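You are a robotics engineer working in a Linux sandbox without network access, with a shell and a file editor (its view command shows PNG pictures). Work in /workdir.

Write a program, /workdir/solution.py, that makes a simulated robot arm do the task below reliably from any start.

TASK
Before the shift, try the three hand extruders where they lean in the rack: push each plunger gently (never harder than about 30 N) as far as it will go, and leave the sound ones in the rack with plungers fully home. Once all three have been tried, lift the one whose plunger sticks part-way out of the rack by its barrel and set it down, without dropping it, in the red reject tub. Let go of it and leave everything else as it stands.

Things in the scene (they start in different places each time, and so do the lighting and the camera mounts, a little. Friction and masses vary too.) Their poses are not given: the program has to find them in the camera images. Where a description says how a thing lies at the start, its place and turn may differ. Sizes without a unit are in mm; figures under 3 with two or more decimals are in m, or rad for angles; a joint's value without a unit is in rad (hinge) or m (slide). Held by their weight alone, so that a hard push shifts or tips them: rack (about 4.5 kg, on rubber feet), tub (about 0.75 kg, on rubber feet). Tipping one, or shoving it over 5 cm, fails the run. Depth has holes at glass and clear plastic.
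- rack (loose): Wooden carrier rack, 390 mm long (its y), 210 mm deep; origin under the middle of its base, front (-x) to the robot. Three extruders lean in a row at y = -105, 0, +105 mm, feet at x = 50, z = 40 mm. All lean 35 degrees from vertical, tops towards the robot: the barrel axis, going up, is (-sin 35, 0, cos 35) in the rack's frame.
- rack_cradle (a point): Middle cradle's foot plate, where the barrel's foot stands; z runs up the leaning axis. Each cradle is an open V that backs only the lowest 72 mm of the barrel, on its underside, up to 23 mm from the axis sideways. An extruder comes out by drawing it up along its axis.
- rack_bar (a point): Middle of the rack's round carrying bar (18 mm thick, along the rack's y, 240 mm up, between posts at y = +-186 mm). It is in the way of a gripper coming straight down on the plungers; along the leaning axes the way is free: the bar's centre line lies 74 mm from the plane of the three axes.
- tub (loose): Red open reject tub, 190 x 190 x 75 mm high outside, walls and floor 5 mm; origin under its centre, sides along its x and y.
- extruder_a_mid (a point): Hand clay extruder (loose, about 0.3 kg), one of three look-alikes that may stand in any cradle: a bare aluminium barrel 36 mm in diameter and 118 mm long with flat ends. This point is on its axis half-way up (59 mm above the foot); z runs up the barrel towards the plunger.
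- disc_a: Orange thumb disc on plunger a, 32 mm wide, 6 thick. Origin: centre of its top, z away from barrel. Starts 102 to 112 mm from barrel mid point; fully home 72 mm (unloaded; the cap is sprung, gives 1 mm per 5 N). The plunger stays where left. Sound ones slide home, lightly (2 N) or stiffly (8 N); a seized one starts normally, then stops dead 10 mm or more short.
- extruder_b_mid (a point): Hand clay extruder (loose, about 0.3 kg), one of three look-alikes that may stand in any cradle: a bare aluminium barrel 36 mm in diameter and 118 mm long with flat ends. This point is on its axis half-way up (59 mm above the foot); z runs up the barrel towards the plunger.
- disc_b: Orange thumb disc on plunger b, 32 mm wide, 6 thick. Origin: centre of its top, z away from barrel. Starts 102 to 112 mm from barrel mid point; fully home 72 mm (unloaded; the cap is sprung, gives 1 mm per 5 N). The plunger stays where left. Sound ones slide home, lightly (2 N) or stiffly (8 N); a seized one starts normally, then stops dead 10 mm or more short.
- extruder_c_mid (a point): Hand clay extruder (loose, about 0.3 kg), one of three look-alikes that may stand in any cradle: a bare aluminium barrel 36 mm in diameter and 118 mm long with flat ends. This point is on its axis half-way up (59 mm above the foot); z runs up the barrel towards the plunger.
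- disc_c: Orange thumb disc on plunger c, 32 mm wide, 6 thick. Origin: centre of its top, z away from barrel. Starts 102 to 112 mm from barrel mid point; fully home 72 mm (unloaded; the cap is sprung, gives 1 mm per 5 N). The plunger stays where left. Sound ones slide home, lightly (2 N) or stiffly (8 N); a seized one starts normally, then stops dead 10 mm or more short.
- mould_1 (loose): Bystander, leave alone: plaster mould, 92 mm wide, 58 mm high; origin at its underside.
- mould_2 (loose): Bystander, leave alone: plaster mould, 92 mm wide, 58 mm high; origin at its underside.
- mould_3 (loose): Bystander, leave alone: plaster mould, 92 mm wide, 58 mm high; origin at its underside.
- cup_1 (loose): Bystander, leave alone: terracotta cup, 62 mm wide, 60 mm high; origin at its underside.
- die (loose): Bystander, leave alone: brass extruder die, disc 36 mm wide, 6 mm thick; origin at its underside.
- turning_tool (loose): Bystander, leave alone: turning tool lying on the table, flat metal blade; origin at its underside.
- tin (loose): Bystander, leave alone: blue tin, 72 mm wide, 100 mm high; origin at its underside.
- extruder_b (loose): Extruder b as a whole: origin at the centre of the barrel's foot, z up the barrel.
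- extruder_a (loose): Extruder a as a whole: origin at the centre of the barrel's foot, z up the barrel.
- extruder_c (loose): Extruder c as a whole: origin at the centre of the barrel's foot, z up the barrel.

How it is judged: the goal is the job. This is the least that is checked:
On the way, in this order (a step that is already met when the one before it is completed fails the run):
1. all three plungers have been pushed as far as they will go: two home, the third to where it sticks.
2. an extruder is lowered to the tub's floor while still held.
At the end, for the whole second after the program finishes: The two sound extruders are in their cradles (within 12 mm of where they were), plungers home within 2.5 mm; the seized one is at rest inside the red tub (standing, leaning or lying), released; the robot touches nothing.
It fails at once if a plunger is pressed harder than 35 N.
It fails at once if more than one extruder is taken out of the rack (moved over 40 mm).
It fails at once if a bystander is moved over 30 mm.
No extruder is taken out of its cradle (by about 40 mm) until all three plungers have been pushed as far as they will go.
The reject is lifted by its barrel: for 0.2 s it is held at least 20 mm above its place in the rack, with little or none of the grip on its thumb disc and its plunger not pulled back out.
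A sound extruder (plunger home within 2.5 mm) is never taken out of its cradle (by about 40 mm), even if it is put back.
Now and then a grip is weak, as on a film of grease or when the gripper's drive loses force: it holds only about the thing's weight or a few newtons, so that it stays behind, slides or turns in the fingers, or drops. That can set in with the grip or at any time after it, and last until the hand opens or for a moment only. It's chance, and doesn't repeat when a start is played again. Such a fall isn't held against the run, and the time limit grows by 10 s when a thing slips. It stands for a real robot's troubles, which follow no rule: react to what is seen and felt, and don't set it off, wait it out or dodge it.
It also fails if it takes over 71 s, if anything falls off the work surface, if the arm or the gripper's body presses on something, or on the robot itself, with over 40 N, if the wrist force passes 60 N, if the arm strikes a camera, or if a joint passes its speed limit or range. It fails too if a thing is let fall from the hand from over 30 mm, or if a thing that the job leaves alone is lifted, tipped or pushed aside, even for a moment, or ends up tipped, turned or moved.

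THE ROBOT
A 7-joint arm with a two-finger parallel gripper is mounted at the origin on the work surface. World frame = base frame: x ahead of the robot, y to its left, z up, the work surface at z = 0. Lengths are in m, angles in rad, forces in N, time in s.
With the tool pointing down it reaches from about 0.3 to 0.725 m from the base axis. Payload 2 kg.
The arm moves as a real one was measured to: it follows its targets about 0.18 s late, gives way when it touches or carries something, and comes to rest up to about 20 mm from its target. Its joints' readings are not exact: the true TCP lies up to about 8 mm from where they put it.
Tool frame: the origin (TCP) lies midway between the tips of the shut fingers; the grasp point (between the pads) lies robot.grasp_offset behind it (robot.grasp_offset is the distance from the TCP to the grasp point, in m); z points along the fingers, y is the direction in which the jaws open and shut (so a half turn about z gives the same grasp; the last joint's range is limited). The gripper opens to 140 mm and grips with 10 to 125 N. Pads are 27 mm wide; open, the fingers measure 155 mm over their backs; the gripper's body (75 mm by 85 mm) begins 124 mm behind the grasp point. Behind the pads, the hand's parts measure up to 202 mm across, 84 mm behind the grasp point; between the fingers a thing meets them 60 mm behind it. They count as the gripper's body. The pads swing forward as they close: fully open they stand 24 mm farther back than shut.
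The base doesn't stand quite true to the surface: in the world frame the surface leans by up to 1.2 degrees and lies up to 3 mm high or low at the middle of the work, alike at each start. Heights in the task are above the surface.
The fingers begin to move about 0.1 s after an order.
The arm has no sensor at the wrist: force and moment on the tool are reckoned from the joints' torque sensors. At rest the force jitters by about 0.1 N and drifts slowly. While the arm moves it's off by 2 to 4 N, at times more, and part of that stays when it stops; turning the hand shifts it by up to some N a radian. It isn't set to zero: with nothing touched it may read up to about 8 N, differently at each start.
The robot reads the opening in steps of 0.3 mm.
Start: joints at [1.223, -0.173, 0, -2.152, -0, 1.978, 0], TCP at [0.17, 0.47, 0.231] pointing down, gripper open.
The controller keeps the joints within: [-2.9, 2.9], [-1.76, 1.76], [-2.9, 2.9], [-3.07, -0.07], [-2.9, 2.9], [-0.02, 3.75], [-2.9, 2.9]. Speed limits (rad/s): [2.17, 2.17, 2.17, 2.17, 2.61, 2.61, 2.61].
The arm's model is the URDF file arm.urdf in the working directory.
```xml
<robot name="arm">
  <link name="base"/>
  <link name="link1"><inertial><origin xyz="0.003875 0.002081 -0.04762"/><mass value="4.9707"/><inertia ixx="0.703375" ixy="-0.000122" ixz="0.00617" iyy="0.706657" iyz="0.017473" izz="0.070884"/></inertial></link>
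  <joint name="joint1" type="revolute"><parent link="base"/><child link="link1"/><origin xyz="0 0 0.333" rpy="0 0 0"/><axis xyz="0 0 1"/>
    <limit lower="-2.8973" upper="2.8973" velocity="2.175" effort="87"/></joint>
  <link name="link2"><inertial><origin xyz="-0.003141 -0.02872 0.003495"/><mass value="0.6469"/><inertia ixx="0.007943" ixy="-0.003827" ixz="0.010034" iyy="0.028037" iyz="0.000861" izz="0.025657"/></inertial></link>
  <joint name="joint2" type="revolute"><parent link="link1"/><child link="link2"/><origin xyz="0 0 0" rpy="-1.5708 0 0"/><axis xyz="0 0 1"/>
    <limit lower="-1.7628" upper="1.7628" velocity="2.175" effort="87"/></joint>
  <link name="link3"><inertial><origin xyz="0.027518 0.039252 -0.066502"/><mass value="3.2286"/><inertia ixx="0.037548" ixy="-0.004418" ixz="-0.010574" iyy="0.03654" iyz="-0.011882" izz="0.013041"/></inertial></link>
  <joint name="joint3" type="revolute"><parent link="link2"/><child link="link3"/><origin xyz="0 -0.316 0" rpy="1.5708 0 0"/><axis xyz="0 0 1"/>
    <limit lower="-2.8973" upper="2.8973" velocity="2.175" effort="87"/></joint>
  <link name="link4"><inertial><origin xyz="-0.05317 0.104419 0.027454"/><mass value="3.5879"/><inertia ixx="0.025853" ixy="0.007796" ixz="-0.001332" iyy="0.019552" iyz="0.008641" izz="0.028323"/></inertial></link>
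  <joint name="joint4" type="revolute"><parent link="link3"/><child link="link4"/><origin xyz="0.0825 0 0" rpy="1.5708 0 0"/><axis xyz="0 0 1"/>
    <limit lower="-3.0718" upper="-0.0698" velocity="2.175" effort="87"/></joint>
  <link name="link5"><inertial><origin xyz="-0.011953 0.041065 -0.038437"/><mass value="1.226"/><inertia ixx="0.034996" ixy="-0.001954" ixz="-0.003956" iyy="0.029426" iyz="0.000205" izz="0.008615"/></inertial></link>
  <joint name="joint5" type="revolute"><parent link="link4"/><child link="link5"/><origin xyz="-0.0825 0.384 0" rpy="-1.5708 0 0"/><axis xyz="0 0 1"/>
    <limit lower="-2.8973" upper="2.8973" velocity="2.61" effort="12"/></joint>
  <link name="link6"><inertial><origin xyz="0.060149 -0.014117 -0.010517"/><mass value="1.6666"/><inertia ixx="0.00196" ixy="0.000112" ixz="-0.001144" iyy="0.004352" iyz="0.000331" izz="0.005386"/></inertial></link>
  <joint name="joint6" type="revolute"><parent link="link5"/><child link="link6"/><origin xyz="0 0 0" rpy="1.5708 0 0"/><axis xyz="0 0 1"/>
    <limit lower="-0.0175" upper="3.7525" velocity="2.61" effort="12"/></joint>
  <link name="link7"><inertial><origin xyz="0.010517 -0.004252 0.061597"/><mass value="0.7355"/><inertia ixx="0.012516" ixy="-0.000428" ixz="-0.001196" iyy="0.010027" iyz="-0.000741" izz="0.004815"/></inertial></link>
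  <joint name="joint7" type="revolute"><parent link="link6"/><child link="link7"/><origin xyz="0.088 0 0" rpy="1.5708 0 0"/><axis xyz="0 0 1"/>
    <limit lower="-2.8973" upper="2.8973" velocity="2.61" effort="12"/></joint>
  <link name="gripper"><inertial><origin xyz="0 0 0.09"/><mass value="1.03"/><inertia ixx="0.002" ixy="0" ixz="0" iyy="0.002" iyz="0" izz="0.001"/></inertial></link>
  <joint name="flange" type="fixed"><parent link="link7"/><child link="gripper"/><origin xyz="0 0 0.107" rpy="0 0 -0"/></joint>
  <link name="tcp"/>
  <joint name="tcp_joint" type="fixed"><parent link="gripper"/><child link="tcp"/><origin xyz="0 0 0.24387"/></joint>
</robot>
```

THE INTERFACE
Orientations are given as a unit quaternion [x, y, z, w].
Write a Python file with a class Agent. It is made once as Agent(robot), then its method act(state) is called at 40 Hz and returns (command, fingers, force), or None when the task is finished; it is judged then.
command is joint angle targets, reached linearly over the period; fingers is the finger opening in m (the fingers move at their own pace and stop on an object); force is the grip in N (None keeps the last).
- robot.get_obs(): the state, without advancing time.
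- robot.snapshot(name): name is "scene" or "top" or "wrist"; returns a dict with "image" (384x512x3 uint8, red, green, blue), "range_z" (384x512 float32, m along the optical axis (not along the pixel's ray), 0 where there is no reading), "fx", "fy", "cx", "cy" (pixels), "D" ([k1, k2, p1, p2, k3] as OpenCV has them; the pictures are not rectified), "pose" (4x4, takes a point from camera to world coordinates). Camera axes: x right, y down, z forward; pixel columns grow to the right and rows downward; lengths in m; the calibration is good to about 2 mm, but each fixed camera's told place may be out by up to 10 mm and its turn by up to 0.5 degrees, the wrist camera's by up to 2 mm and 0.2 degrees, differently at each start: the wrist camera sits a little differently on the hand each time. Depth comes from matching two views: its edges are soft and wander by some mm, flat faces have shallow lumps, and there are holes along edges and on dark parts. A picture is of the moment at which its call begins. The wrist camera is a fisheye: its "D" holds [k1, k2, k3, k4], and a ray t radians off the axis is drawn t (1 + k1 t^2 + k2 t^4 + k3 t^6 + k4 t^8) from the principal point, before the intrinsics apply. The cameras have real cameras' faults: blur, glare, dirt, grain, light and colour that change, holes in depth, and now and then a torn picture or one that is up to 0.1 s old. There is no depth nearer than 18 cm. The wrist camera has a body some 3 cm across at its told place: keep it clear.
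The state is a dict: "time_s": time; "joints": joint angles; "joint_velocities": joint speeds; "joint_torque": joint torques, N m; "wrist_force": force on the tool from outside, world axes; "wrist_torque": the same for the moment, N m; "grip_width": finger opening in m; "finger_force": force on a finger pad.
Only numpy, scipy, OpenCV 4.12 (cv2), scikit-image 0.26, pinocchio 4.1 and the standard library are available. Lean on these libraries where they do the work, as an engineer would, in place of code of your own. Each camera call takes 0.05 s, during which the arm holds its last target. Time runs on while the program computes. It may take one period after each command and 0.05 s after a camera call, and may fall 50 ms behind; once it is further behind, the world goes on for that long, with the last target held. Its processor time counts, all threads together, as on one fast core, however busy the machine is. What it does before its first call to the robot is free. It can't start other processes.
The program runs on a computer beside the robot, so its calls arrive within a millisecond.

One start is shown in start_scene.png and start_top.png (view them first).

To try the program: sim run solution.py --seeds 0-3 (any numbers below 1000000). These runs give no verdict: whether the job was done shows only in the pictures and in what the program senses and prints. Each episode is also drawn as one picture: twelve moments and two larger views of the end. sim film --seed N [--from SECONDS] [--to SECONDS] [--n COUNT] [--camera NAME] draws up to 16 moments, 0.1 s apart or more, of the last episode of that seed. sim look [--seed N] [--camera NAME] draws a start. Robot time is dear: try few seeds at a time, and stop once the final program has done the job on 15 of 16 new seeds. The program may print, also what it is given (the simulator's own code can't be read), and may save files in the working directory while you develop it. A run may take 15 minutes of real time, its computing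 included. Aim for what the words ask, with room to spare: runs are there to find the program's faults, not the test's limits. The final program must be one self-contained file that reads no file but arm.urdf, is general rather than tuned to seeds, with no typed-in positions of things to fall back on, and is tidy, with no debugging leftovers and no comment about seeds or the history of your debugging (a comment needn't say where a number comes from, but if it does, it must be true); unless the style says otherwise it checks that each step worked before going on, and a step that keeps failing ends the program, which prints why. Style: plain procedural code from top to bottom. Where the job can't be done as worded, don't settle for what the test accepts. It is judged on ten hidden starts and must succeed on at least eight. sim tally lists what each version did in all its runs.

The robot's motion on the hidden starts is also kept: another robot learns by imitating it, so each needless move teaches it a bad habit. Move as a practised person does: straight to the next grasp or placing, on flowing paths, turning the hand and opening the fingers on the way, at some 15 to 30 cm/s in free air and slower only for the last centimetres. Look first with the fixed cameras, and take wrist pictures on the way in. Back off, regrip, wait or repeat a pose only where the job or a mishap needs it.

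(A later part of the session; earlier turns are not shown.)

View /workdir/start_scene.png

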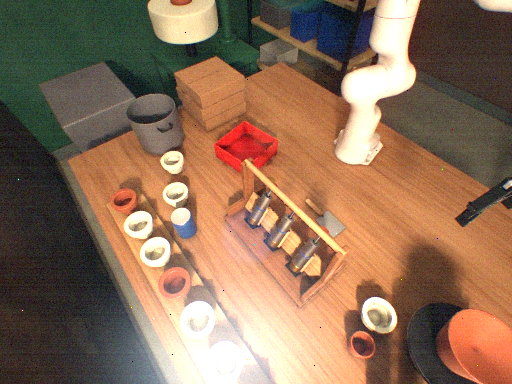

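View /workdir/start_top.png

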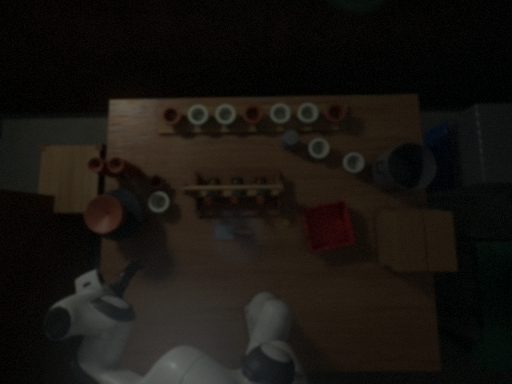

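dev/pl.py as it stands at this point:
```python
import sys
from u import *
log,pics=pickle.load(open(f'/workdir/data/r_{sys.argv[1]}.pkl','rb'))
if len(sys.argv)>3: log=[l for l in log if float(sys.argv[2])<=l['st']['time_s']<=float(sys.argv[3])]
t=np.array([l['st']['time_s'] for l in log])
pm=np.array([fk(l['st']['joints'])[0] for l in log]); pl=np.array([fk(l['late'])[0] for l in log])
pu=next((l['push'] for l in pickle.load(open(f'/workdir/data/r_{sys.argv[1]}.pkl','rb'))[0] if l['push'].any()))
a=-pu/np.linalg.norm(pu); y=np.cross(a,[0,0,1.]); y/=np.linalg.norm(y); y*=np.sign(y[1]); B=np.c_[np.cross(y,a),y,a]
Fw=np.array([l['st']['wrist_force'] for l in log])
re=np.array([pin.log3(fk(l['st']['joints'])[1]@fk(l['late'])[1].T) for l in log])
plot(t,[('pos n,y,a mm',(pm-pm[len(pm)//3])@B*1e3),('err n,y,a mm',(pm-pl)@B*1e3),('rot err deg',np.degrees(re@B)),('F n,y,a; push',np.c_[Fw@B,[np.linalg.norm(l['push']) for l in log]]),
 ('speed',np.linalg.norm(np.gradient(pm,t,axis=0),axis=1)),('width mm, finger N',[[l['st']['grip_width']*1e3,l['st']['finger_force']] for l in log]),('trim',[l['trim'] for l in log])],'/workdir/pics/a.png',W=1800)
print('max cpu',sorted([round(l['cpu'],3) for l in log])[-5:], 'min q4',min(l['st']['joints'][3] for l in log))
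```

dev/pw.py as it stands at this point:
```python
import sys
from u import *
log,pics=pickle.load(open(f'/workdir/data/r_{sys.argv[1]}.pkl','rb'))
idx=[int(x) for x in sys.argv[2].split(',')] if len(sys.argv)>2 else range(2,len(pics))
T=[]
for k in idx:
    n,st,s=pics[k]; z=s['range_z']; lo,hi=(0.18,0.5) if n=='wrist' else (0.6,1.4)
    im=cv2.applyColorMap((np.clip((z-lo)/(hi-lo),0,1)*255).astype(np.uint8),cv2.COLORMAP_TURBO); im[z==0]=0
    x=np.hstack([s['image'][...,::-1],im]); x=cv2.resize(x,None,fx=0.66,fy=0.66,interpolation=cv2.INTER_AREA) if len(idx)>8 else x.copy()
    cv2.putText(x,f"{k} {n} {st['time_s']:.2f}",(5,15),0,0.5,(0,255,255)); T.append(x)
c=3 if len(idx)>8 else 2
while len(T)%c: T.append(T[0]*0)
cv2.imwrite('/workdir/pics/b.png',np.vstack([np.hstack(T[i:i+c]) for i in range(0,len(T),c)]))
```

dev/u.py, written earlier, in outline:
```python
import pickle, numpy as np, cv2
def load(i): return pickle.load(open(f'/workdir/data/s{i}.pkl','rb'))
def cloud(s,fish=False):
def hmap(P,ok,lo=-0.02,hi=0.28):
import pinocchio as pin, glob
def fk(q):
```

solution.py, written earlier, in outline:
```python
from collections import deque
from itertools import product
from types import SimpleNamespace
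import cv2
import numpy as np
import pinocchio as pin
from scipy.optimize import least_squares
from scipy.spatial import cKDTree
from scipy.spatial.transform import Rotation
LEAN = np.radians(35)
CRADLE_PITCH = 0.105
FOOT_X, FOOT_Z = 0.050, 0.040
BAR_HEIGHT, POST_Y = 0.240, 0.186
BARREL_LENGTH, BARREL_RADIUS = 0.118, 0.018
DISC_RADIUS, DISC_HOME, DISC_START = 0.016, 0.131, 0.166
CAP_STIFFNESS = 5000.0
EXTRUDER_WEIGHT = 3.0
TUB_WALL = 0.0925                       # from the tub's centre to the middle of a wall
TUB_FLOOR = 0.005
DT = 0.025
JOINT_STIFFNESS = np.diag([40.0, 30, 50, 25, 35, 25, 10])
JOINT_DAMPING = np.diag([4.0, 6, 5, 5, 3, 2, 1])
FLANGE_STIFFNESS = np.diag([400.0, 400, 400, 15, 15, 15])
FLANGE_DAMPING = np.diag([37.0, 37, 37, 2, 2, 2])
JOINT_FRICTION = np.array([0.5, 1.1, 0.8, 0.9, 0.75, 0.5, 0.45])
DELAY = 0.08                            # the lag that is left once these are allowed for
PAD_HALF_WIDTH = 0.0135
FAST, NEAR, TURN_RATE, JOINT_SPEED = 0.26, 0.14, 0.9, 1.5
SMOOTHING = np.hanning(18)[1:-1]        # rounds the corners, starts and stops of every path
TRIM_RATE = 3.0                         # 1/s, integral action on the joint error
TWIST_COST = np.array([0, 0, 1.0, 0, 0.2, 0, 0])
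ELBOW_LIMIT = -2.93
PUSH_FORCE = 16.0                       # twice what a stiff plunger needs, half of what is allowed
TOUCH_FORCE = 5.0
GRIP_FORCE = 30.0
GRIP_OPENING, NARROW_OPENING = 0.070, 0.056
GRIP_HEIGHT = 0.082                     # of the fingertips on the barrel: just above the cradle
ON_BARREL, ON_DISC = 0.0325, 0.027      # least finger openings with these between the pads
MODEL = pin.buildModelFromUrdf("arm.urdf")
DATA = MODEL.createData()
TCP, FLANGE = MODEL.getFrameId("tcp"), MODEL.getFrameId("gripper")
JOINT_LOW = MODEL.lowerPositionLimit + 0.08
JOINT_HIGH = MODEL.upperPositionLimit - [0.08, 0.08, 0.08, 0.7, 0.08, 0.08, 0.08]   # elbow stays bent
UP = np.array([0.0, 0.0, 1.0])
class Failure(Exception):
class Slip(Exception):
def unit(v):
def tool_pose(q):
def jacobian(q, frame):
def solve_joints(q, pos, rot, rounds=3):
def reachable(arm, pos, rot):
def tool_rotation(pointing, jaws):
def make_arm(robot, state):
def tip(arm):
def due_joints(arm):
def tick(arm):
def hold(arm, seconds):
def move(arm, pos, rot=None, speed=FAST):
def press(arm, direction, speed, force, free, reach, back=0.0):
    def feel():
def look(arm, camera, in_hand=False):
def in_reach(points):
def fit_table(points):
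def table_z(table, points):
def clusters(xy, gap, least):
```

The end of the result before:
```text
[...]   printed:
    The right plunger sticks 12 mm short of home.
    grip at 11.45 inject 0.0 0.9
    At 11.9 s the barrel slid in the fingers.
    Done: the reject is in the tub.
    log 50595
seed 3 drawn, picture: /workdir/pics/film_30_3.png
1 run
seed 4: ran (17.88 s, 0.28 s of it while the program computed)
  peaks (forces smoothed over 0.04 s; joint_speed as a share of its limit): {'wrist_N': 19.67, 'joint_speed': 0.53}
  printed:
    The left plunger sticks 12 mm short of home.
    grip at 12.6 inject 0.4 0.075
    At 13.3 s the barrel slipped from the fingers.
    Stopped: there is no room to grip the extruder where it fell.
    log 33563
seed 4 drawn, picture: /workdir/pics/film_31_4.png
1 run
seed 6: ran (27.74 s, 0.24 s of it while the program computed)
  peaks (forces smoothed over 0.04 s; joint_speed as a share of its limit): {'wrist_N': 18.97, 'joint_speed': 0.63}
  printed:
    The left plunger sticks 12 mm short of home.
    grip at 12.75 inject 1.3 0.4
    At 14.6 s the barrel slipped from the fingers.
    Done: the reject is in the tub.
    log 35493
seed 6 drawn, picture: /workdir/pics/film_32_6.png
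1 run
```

```bash
cd /workdir/dev; python pl.py 33563 11 17; python pw.py 33563 6,7,8,9,10,11; cd ..;  sim film --seed 4 --from 13.9 --to 15.4 --n 16 --camera wrist; rm -rf dev/pics
```

View /workdir/pics/b.png

View /workdir/pics/a.png

View /workdir/pics/film_32_6.png

```text
max cpu [0.002, 0.013, 0.017, 0.027, 0.175] min q4 -2.7711310059446776
picture: /workdir/pics/part_0_4.png
```

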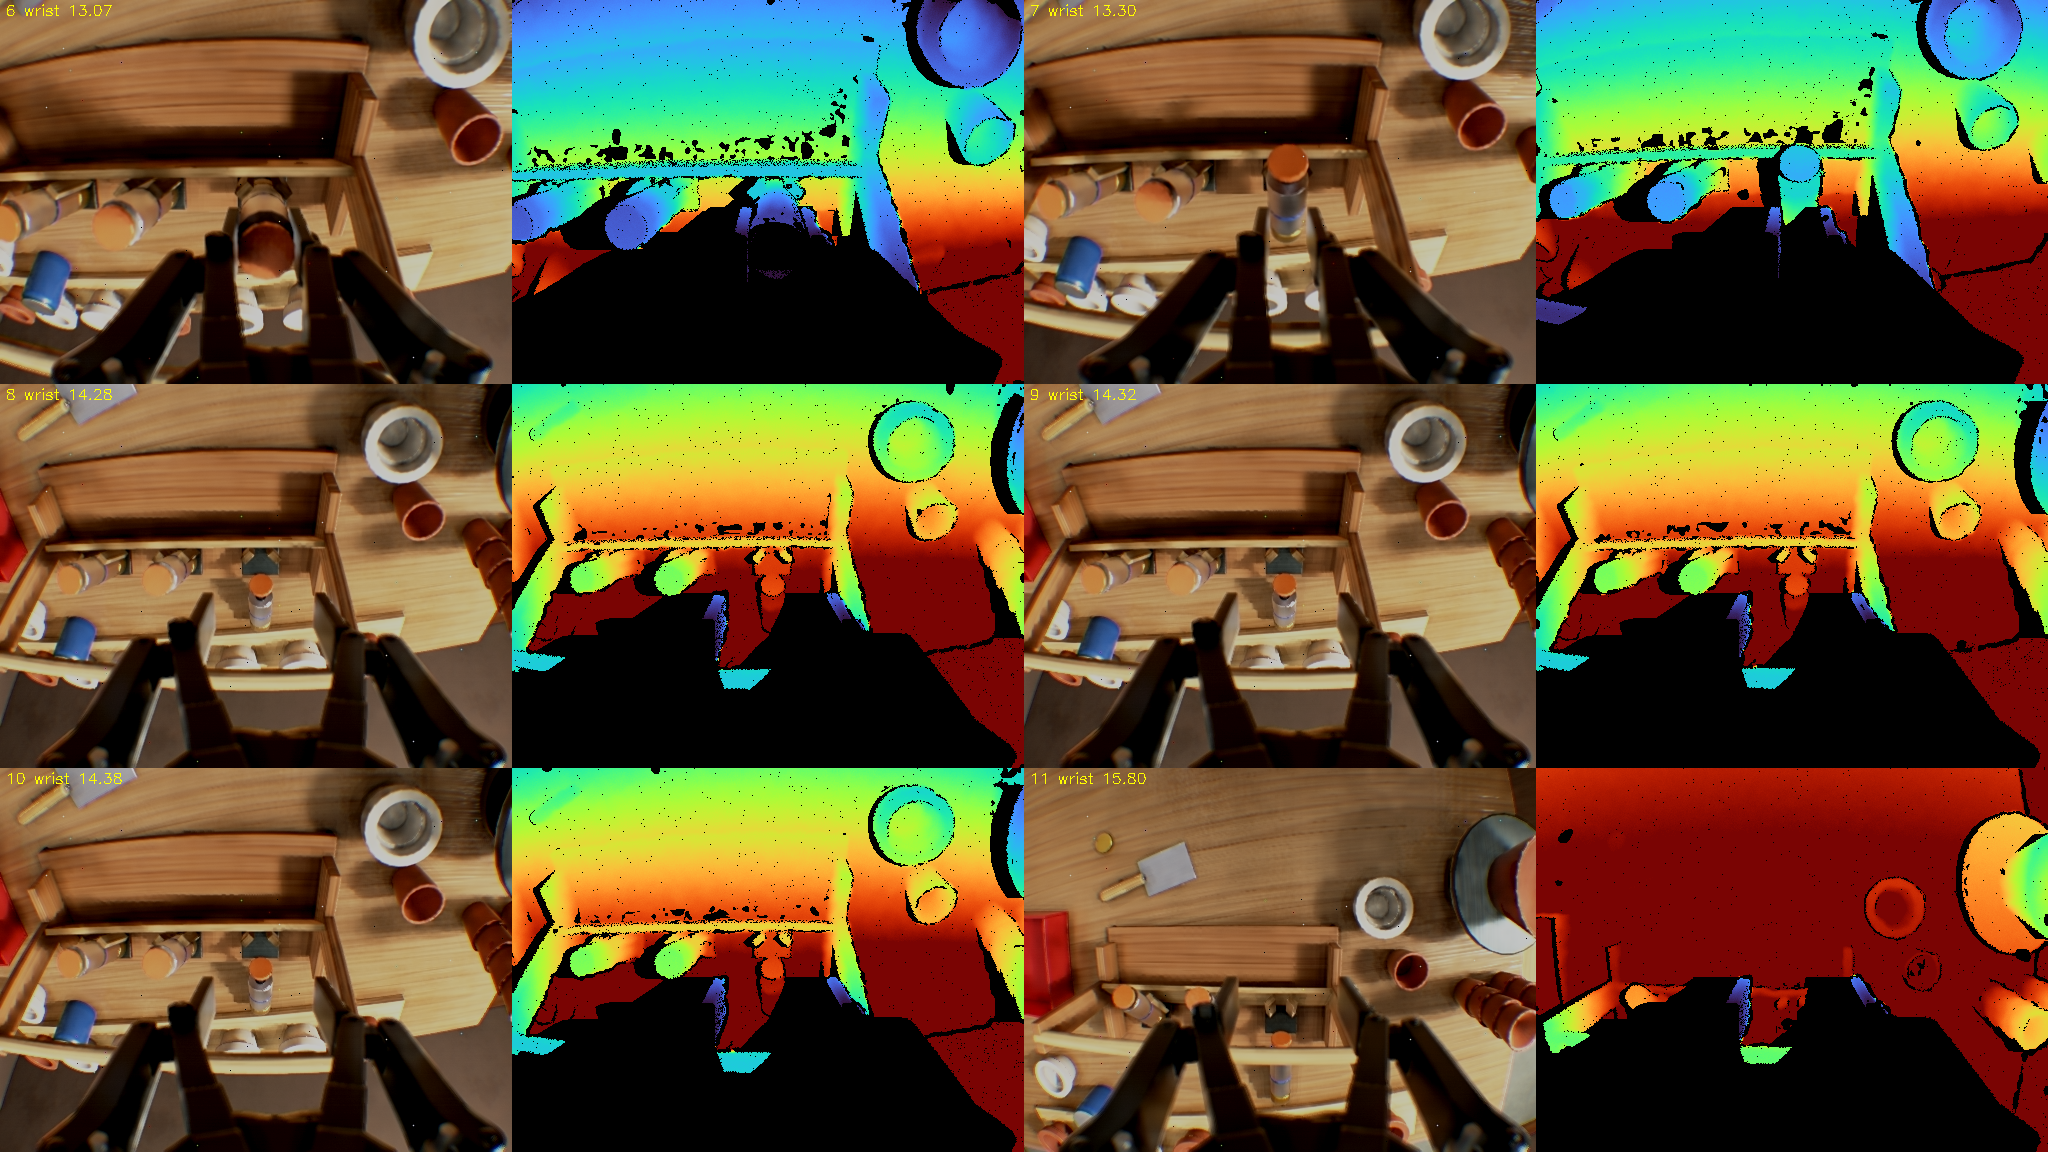

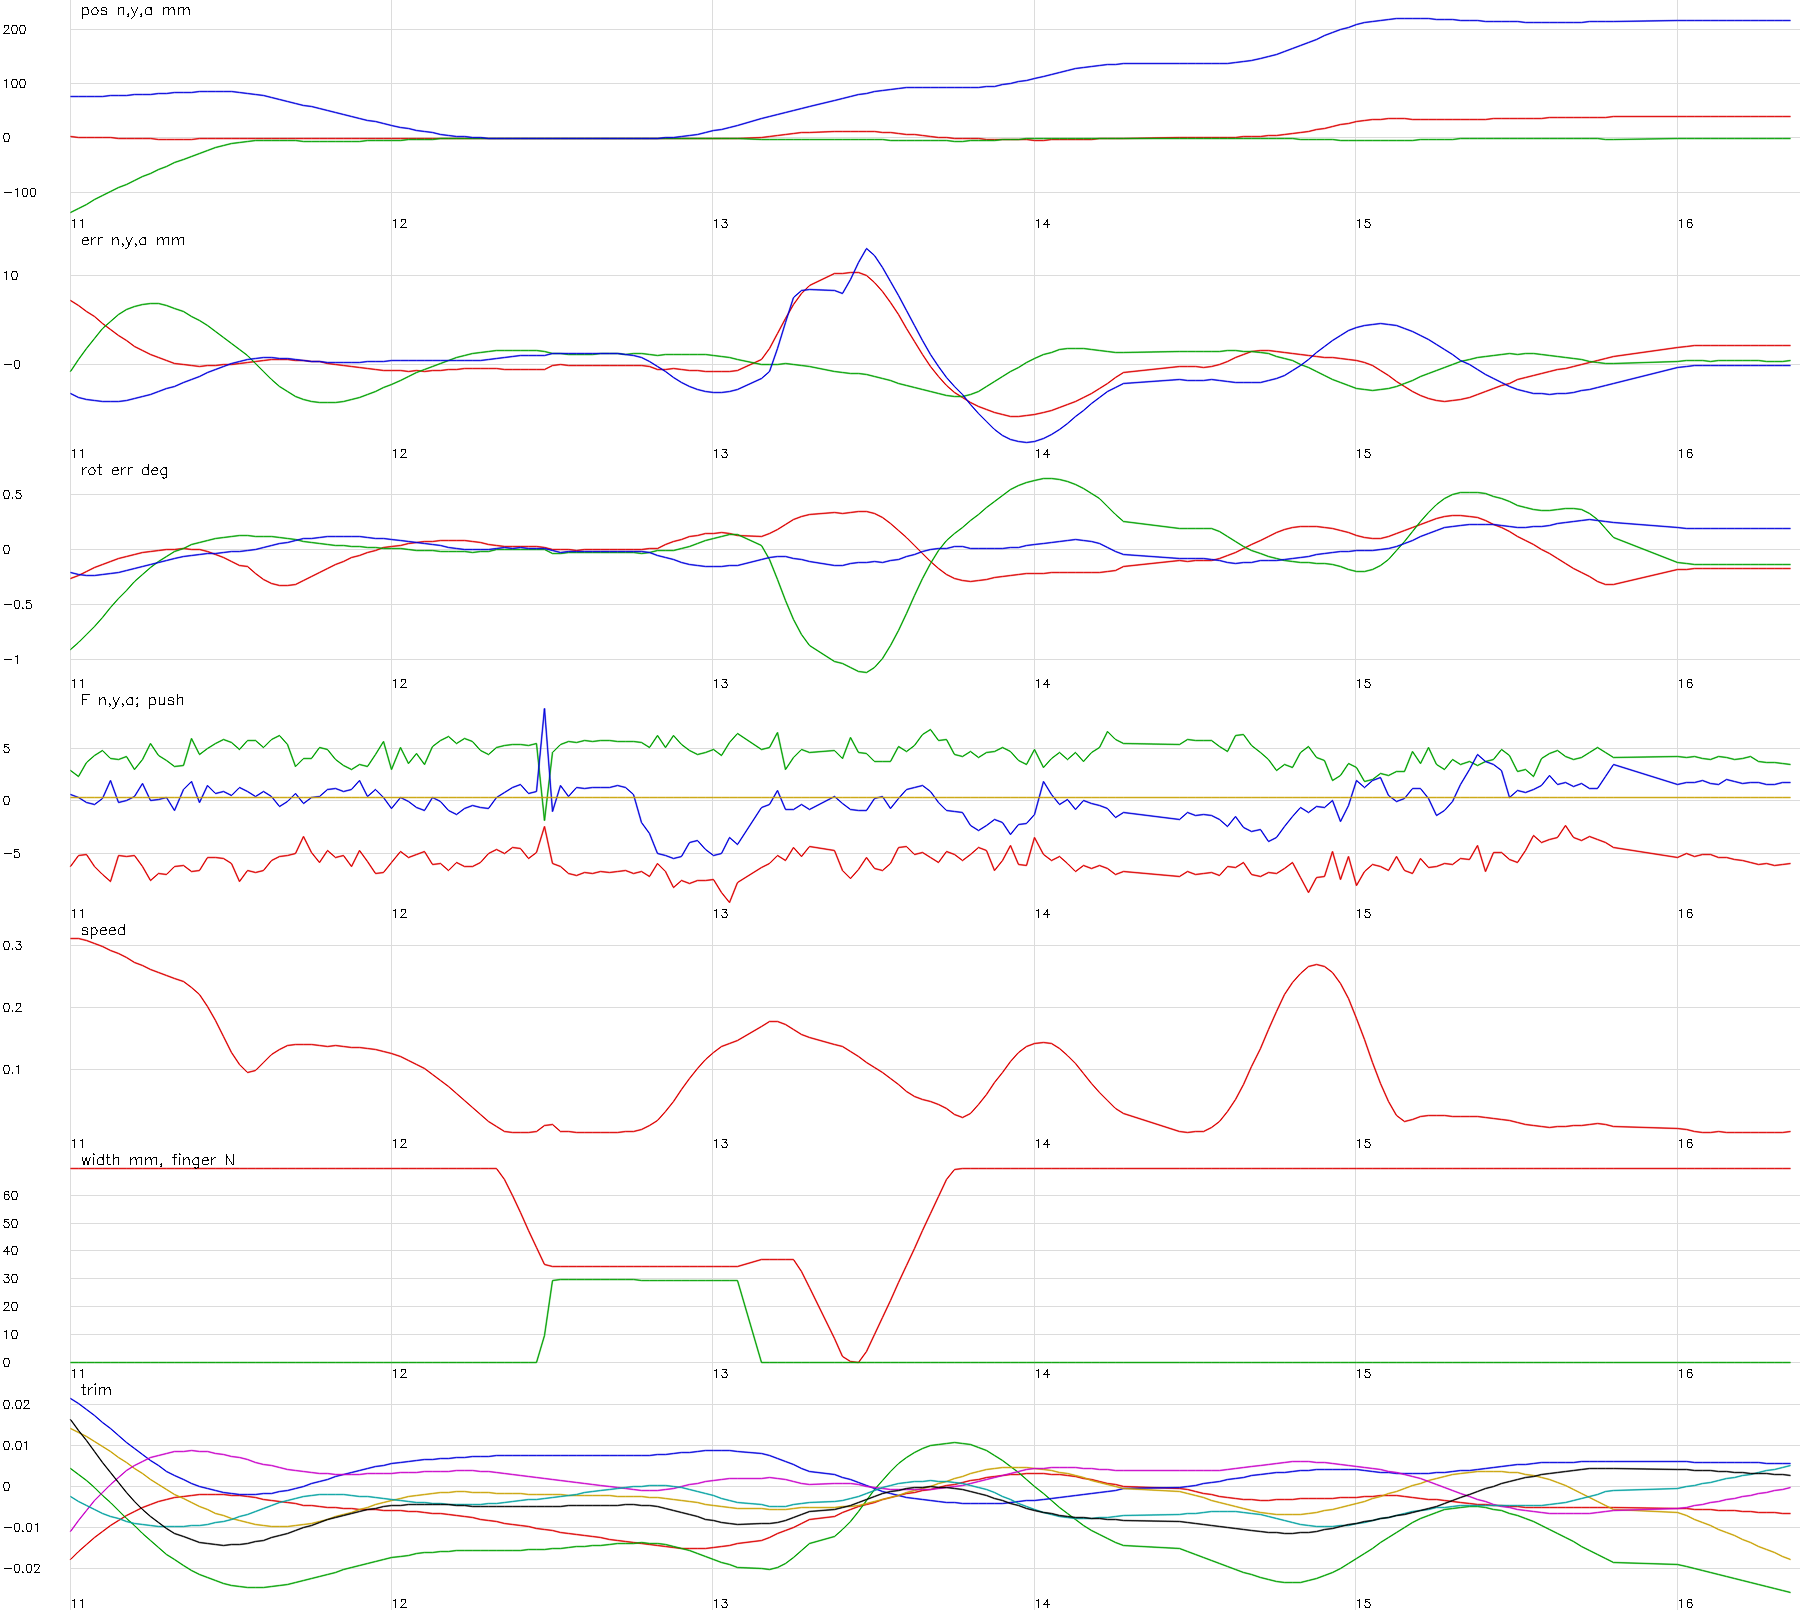

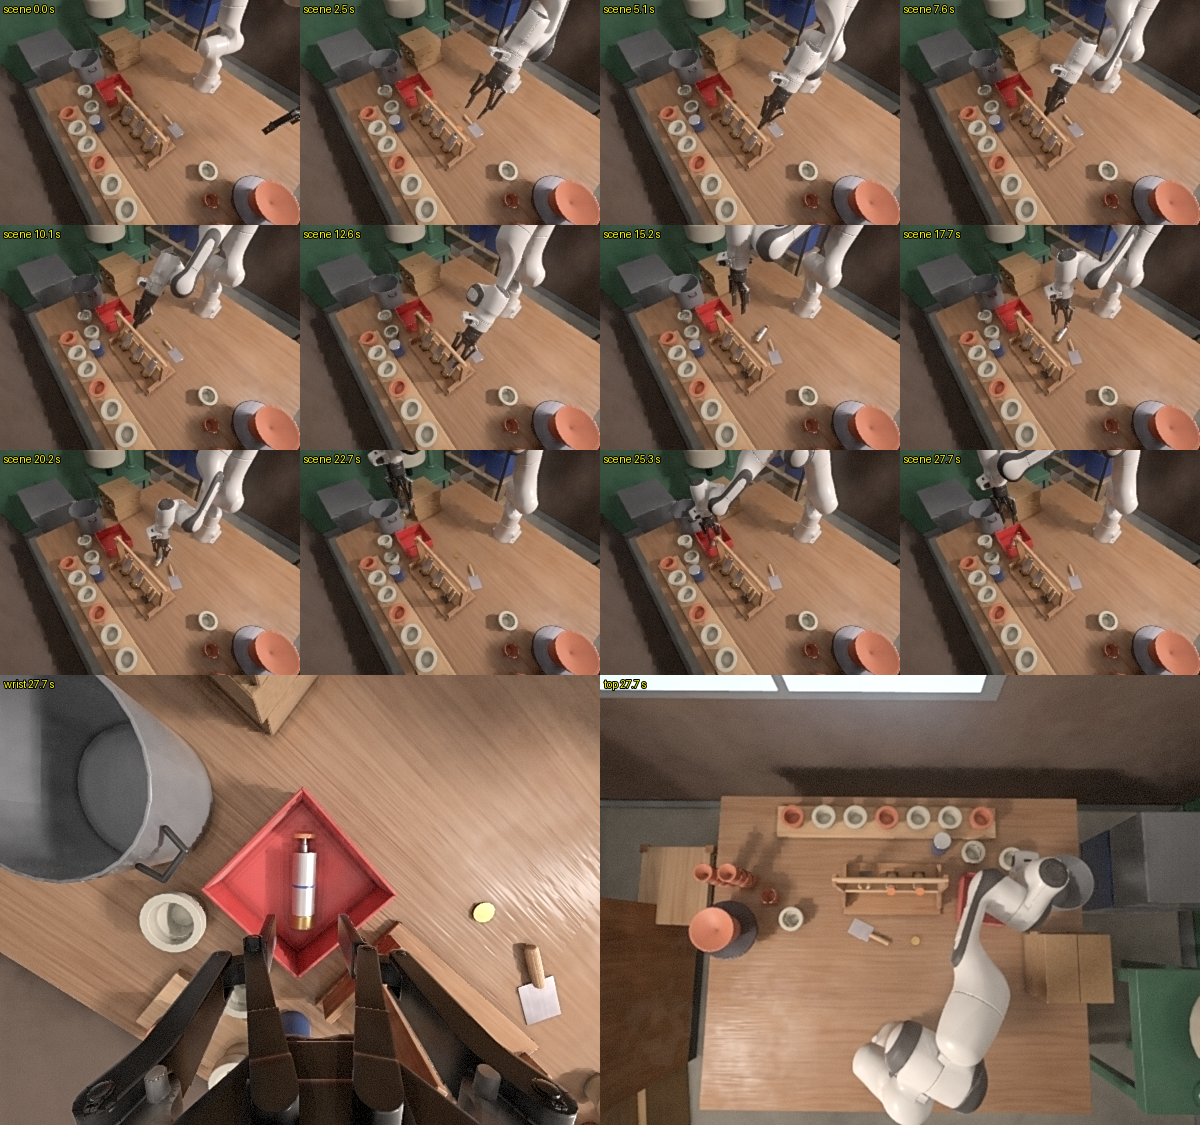

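```bash
cd /workdir/dev; cat > t5.py <<'E'
import os,sys,time; os.chdir('/workdir'); sys.path.insert(0,'/workdir')
from u import *; import solution as S
class R:
    def __init__(s,p): s.p=p; s.n=-1
    def snapshot(s,n): s.n+=1; return s.p[s.n][2]
log,pics=pickle.load(open(f'data/r_{sys.argv[1]}.pkl','rb')); r=R(pics); arm=S.make_arm(r,pics[0][1])
rack,tub=S.survey(arm); seized=int(sys.argv[2]); k=int(sys.argv[3])%len(pics); print(len(pics),rack.origin)
r.n=k-1; pts=S.look(arm,'wrist')[0]; arm.q=pics[k][1]['joints']
table=S.fit_table(pts); h=pts[:,2]-S.table_z(table,pts); p,_=fk(arm.q); keep=(h>0.012)&(h<0.27)&(S.off_line(pts,p,S.UP)[1]<0.4); pts=pts[keep]; h=h[keep]; low=h<0.17
for f in np.delete(rack.feet,seized,axis=0):
    al,aw=S.off_line(pts,f,rack.axis); low&=(aw>0.026)|(al>0.14)
b=S.find_barrel(pts[low],np.array(pics[k][2]['pose'])[:3,3]); B=np.c_[rack.back,rack.row,rack.up]
print('barrel',b and (b[0],((b[0]-rack.origin)@B*1e3).round(),b[1]@B))
S0=S.reachable
def rr(*a):
    x=S0(*a); print(x,a[1],end='; '); return x
S.reachable=rr
print(S.plan_pick(arm,rack,*b,pts))
im=np.zeros((900,1500,3),np.uint8); col=cv2.applyColorMap((np.clip(h/0.15,0,1)*255).astype(np.uint8)[:,None],cv2.COLORMAP_TURBO)[:,0]
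px=lambda q:(int(750-(q[1]-b[0][1])*2500),int(450-(q[0]-b[0][0])*2500))
for i in np.argsort(h): cv2.circle(im,px(pts[i]),1,col[i].tolist(),-1)
cv2.line(im,px(b[0]-0.059*b[1]),px(b[0]+0.059*b[1]),(255,255,255),2); cv2.imwrite('pics/b.png',im)
E
python t5.py 33563 0 -1
```

View /workdir/pics/b.png

View /workdir/pics/film_31_4.png

```text
13 [0.5394 0.1553 0.0049]
barrel (array([0.6237, 0.5795, 0.1089]), array([ 19., 433., 102.]), array([-0.0928,  0.0612,  0.9938]))
None
```

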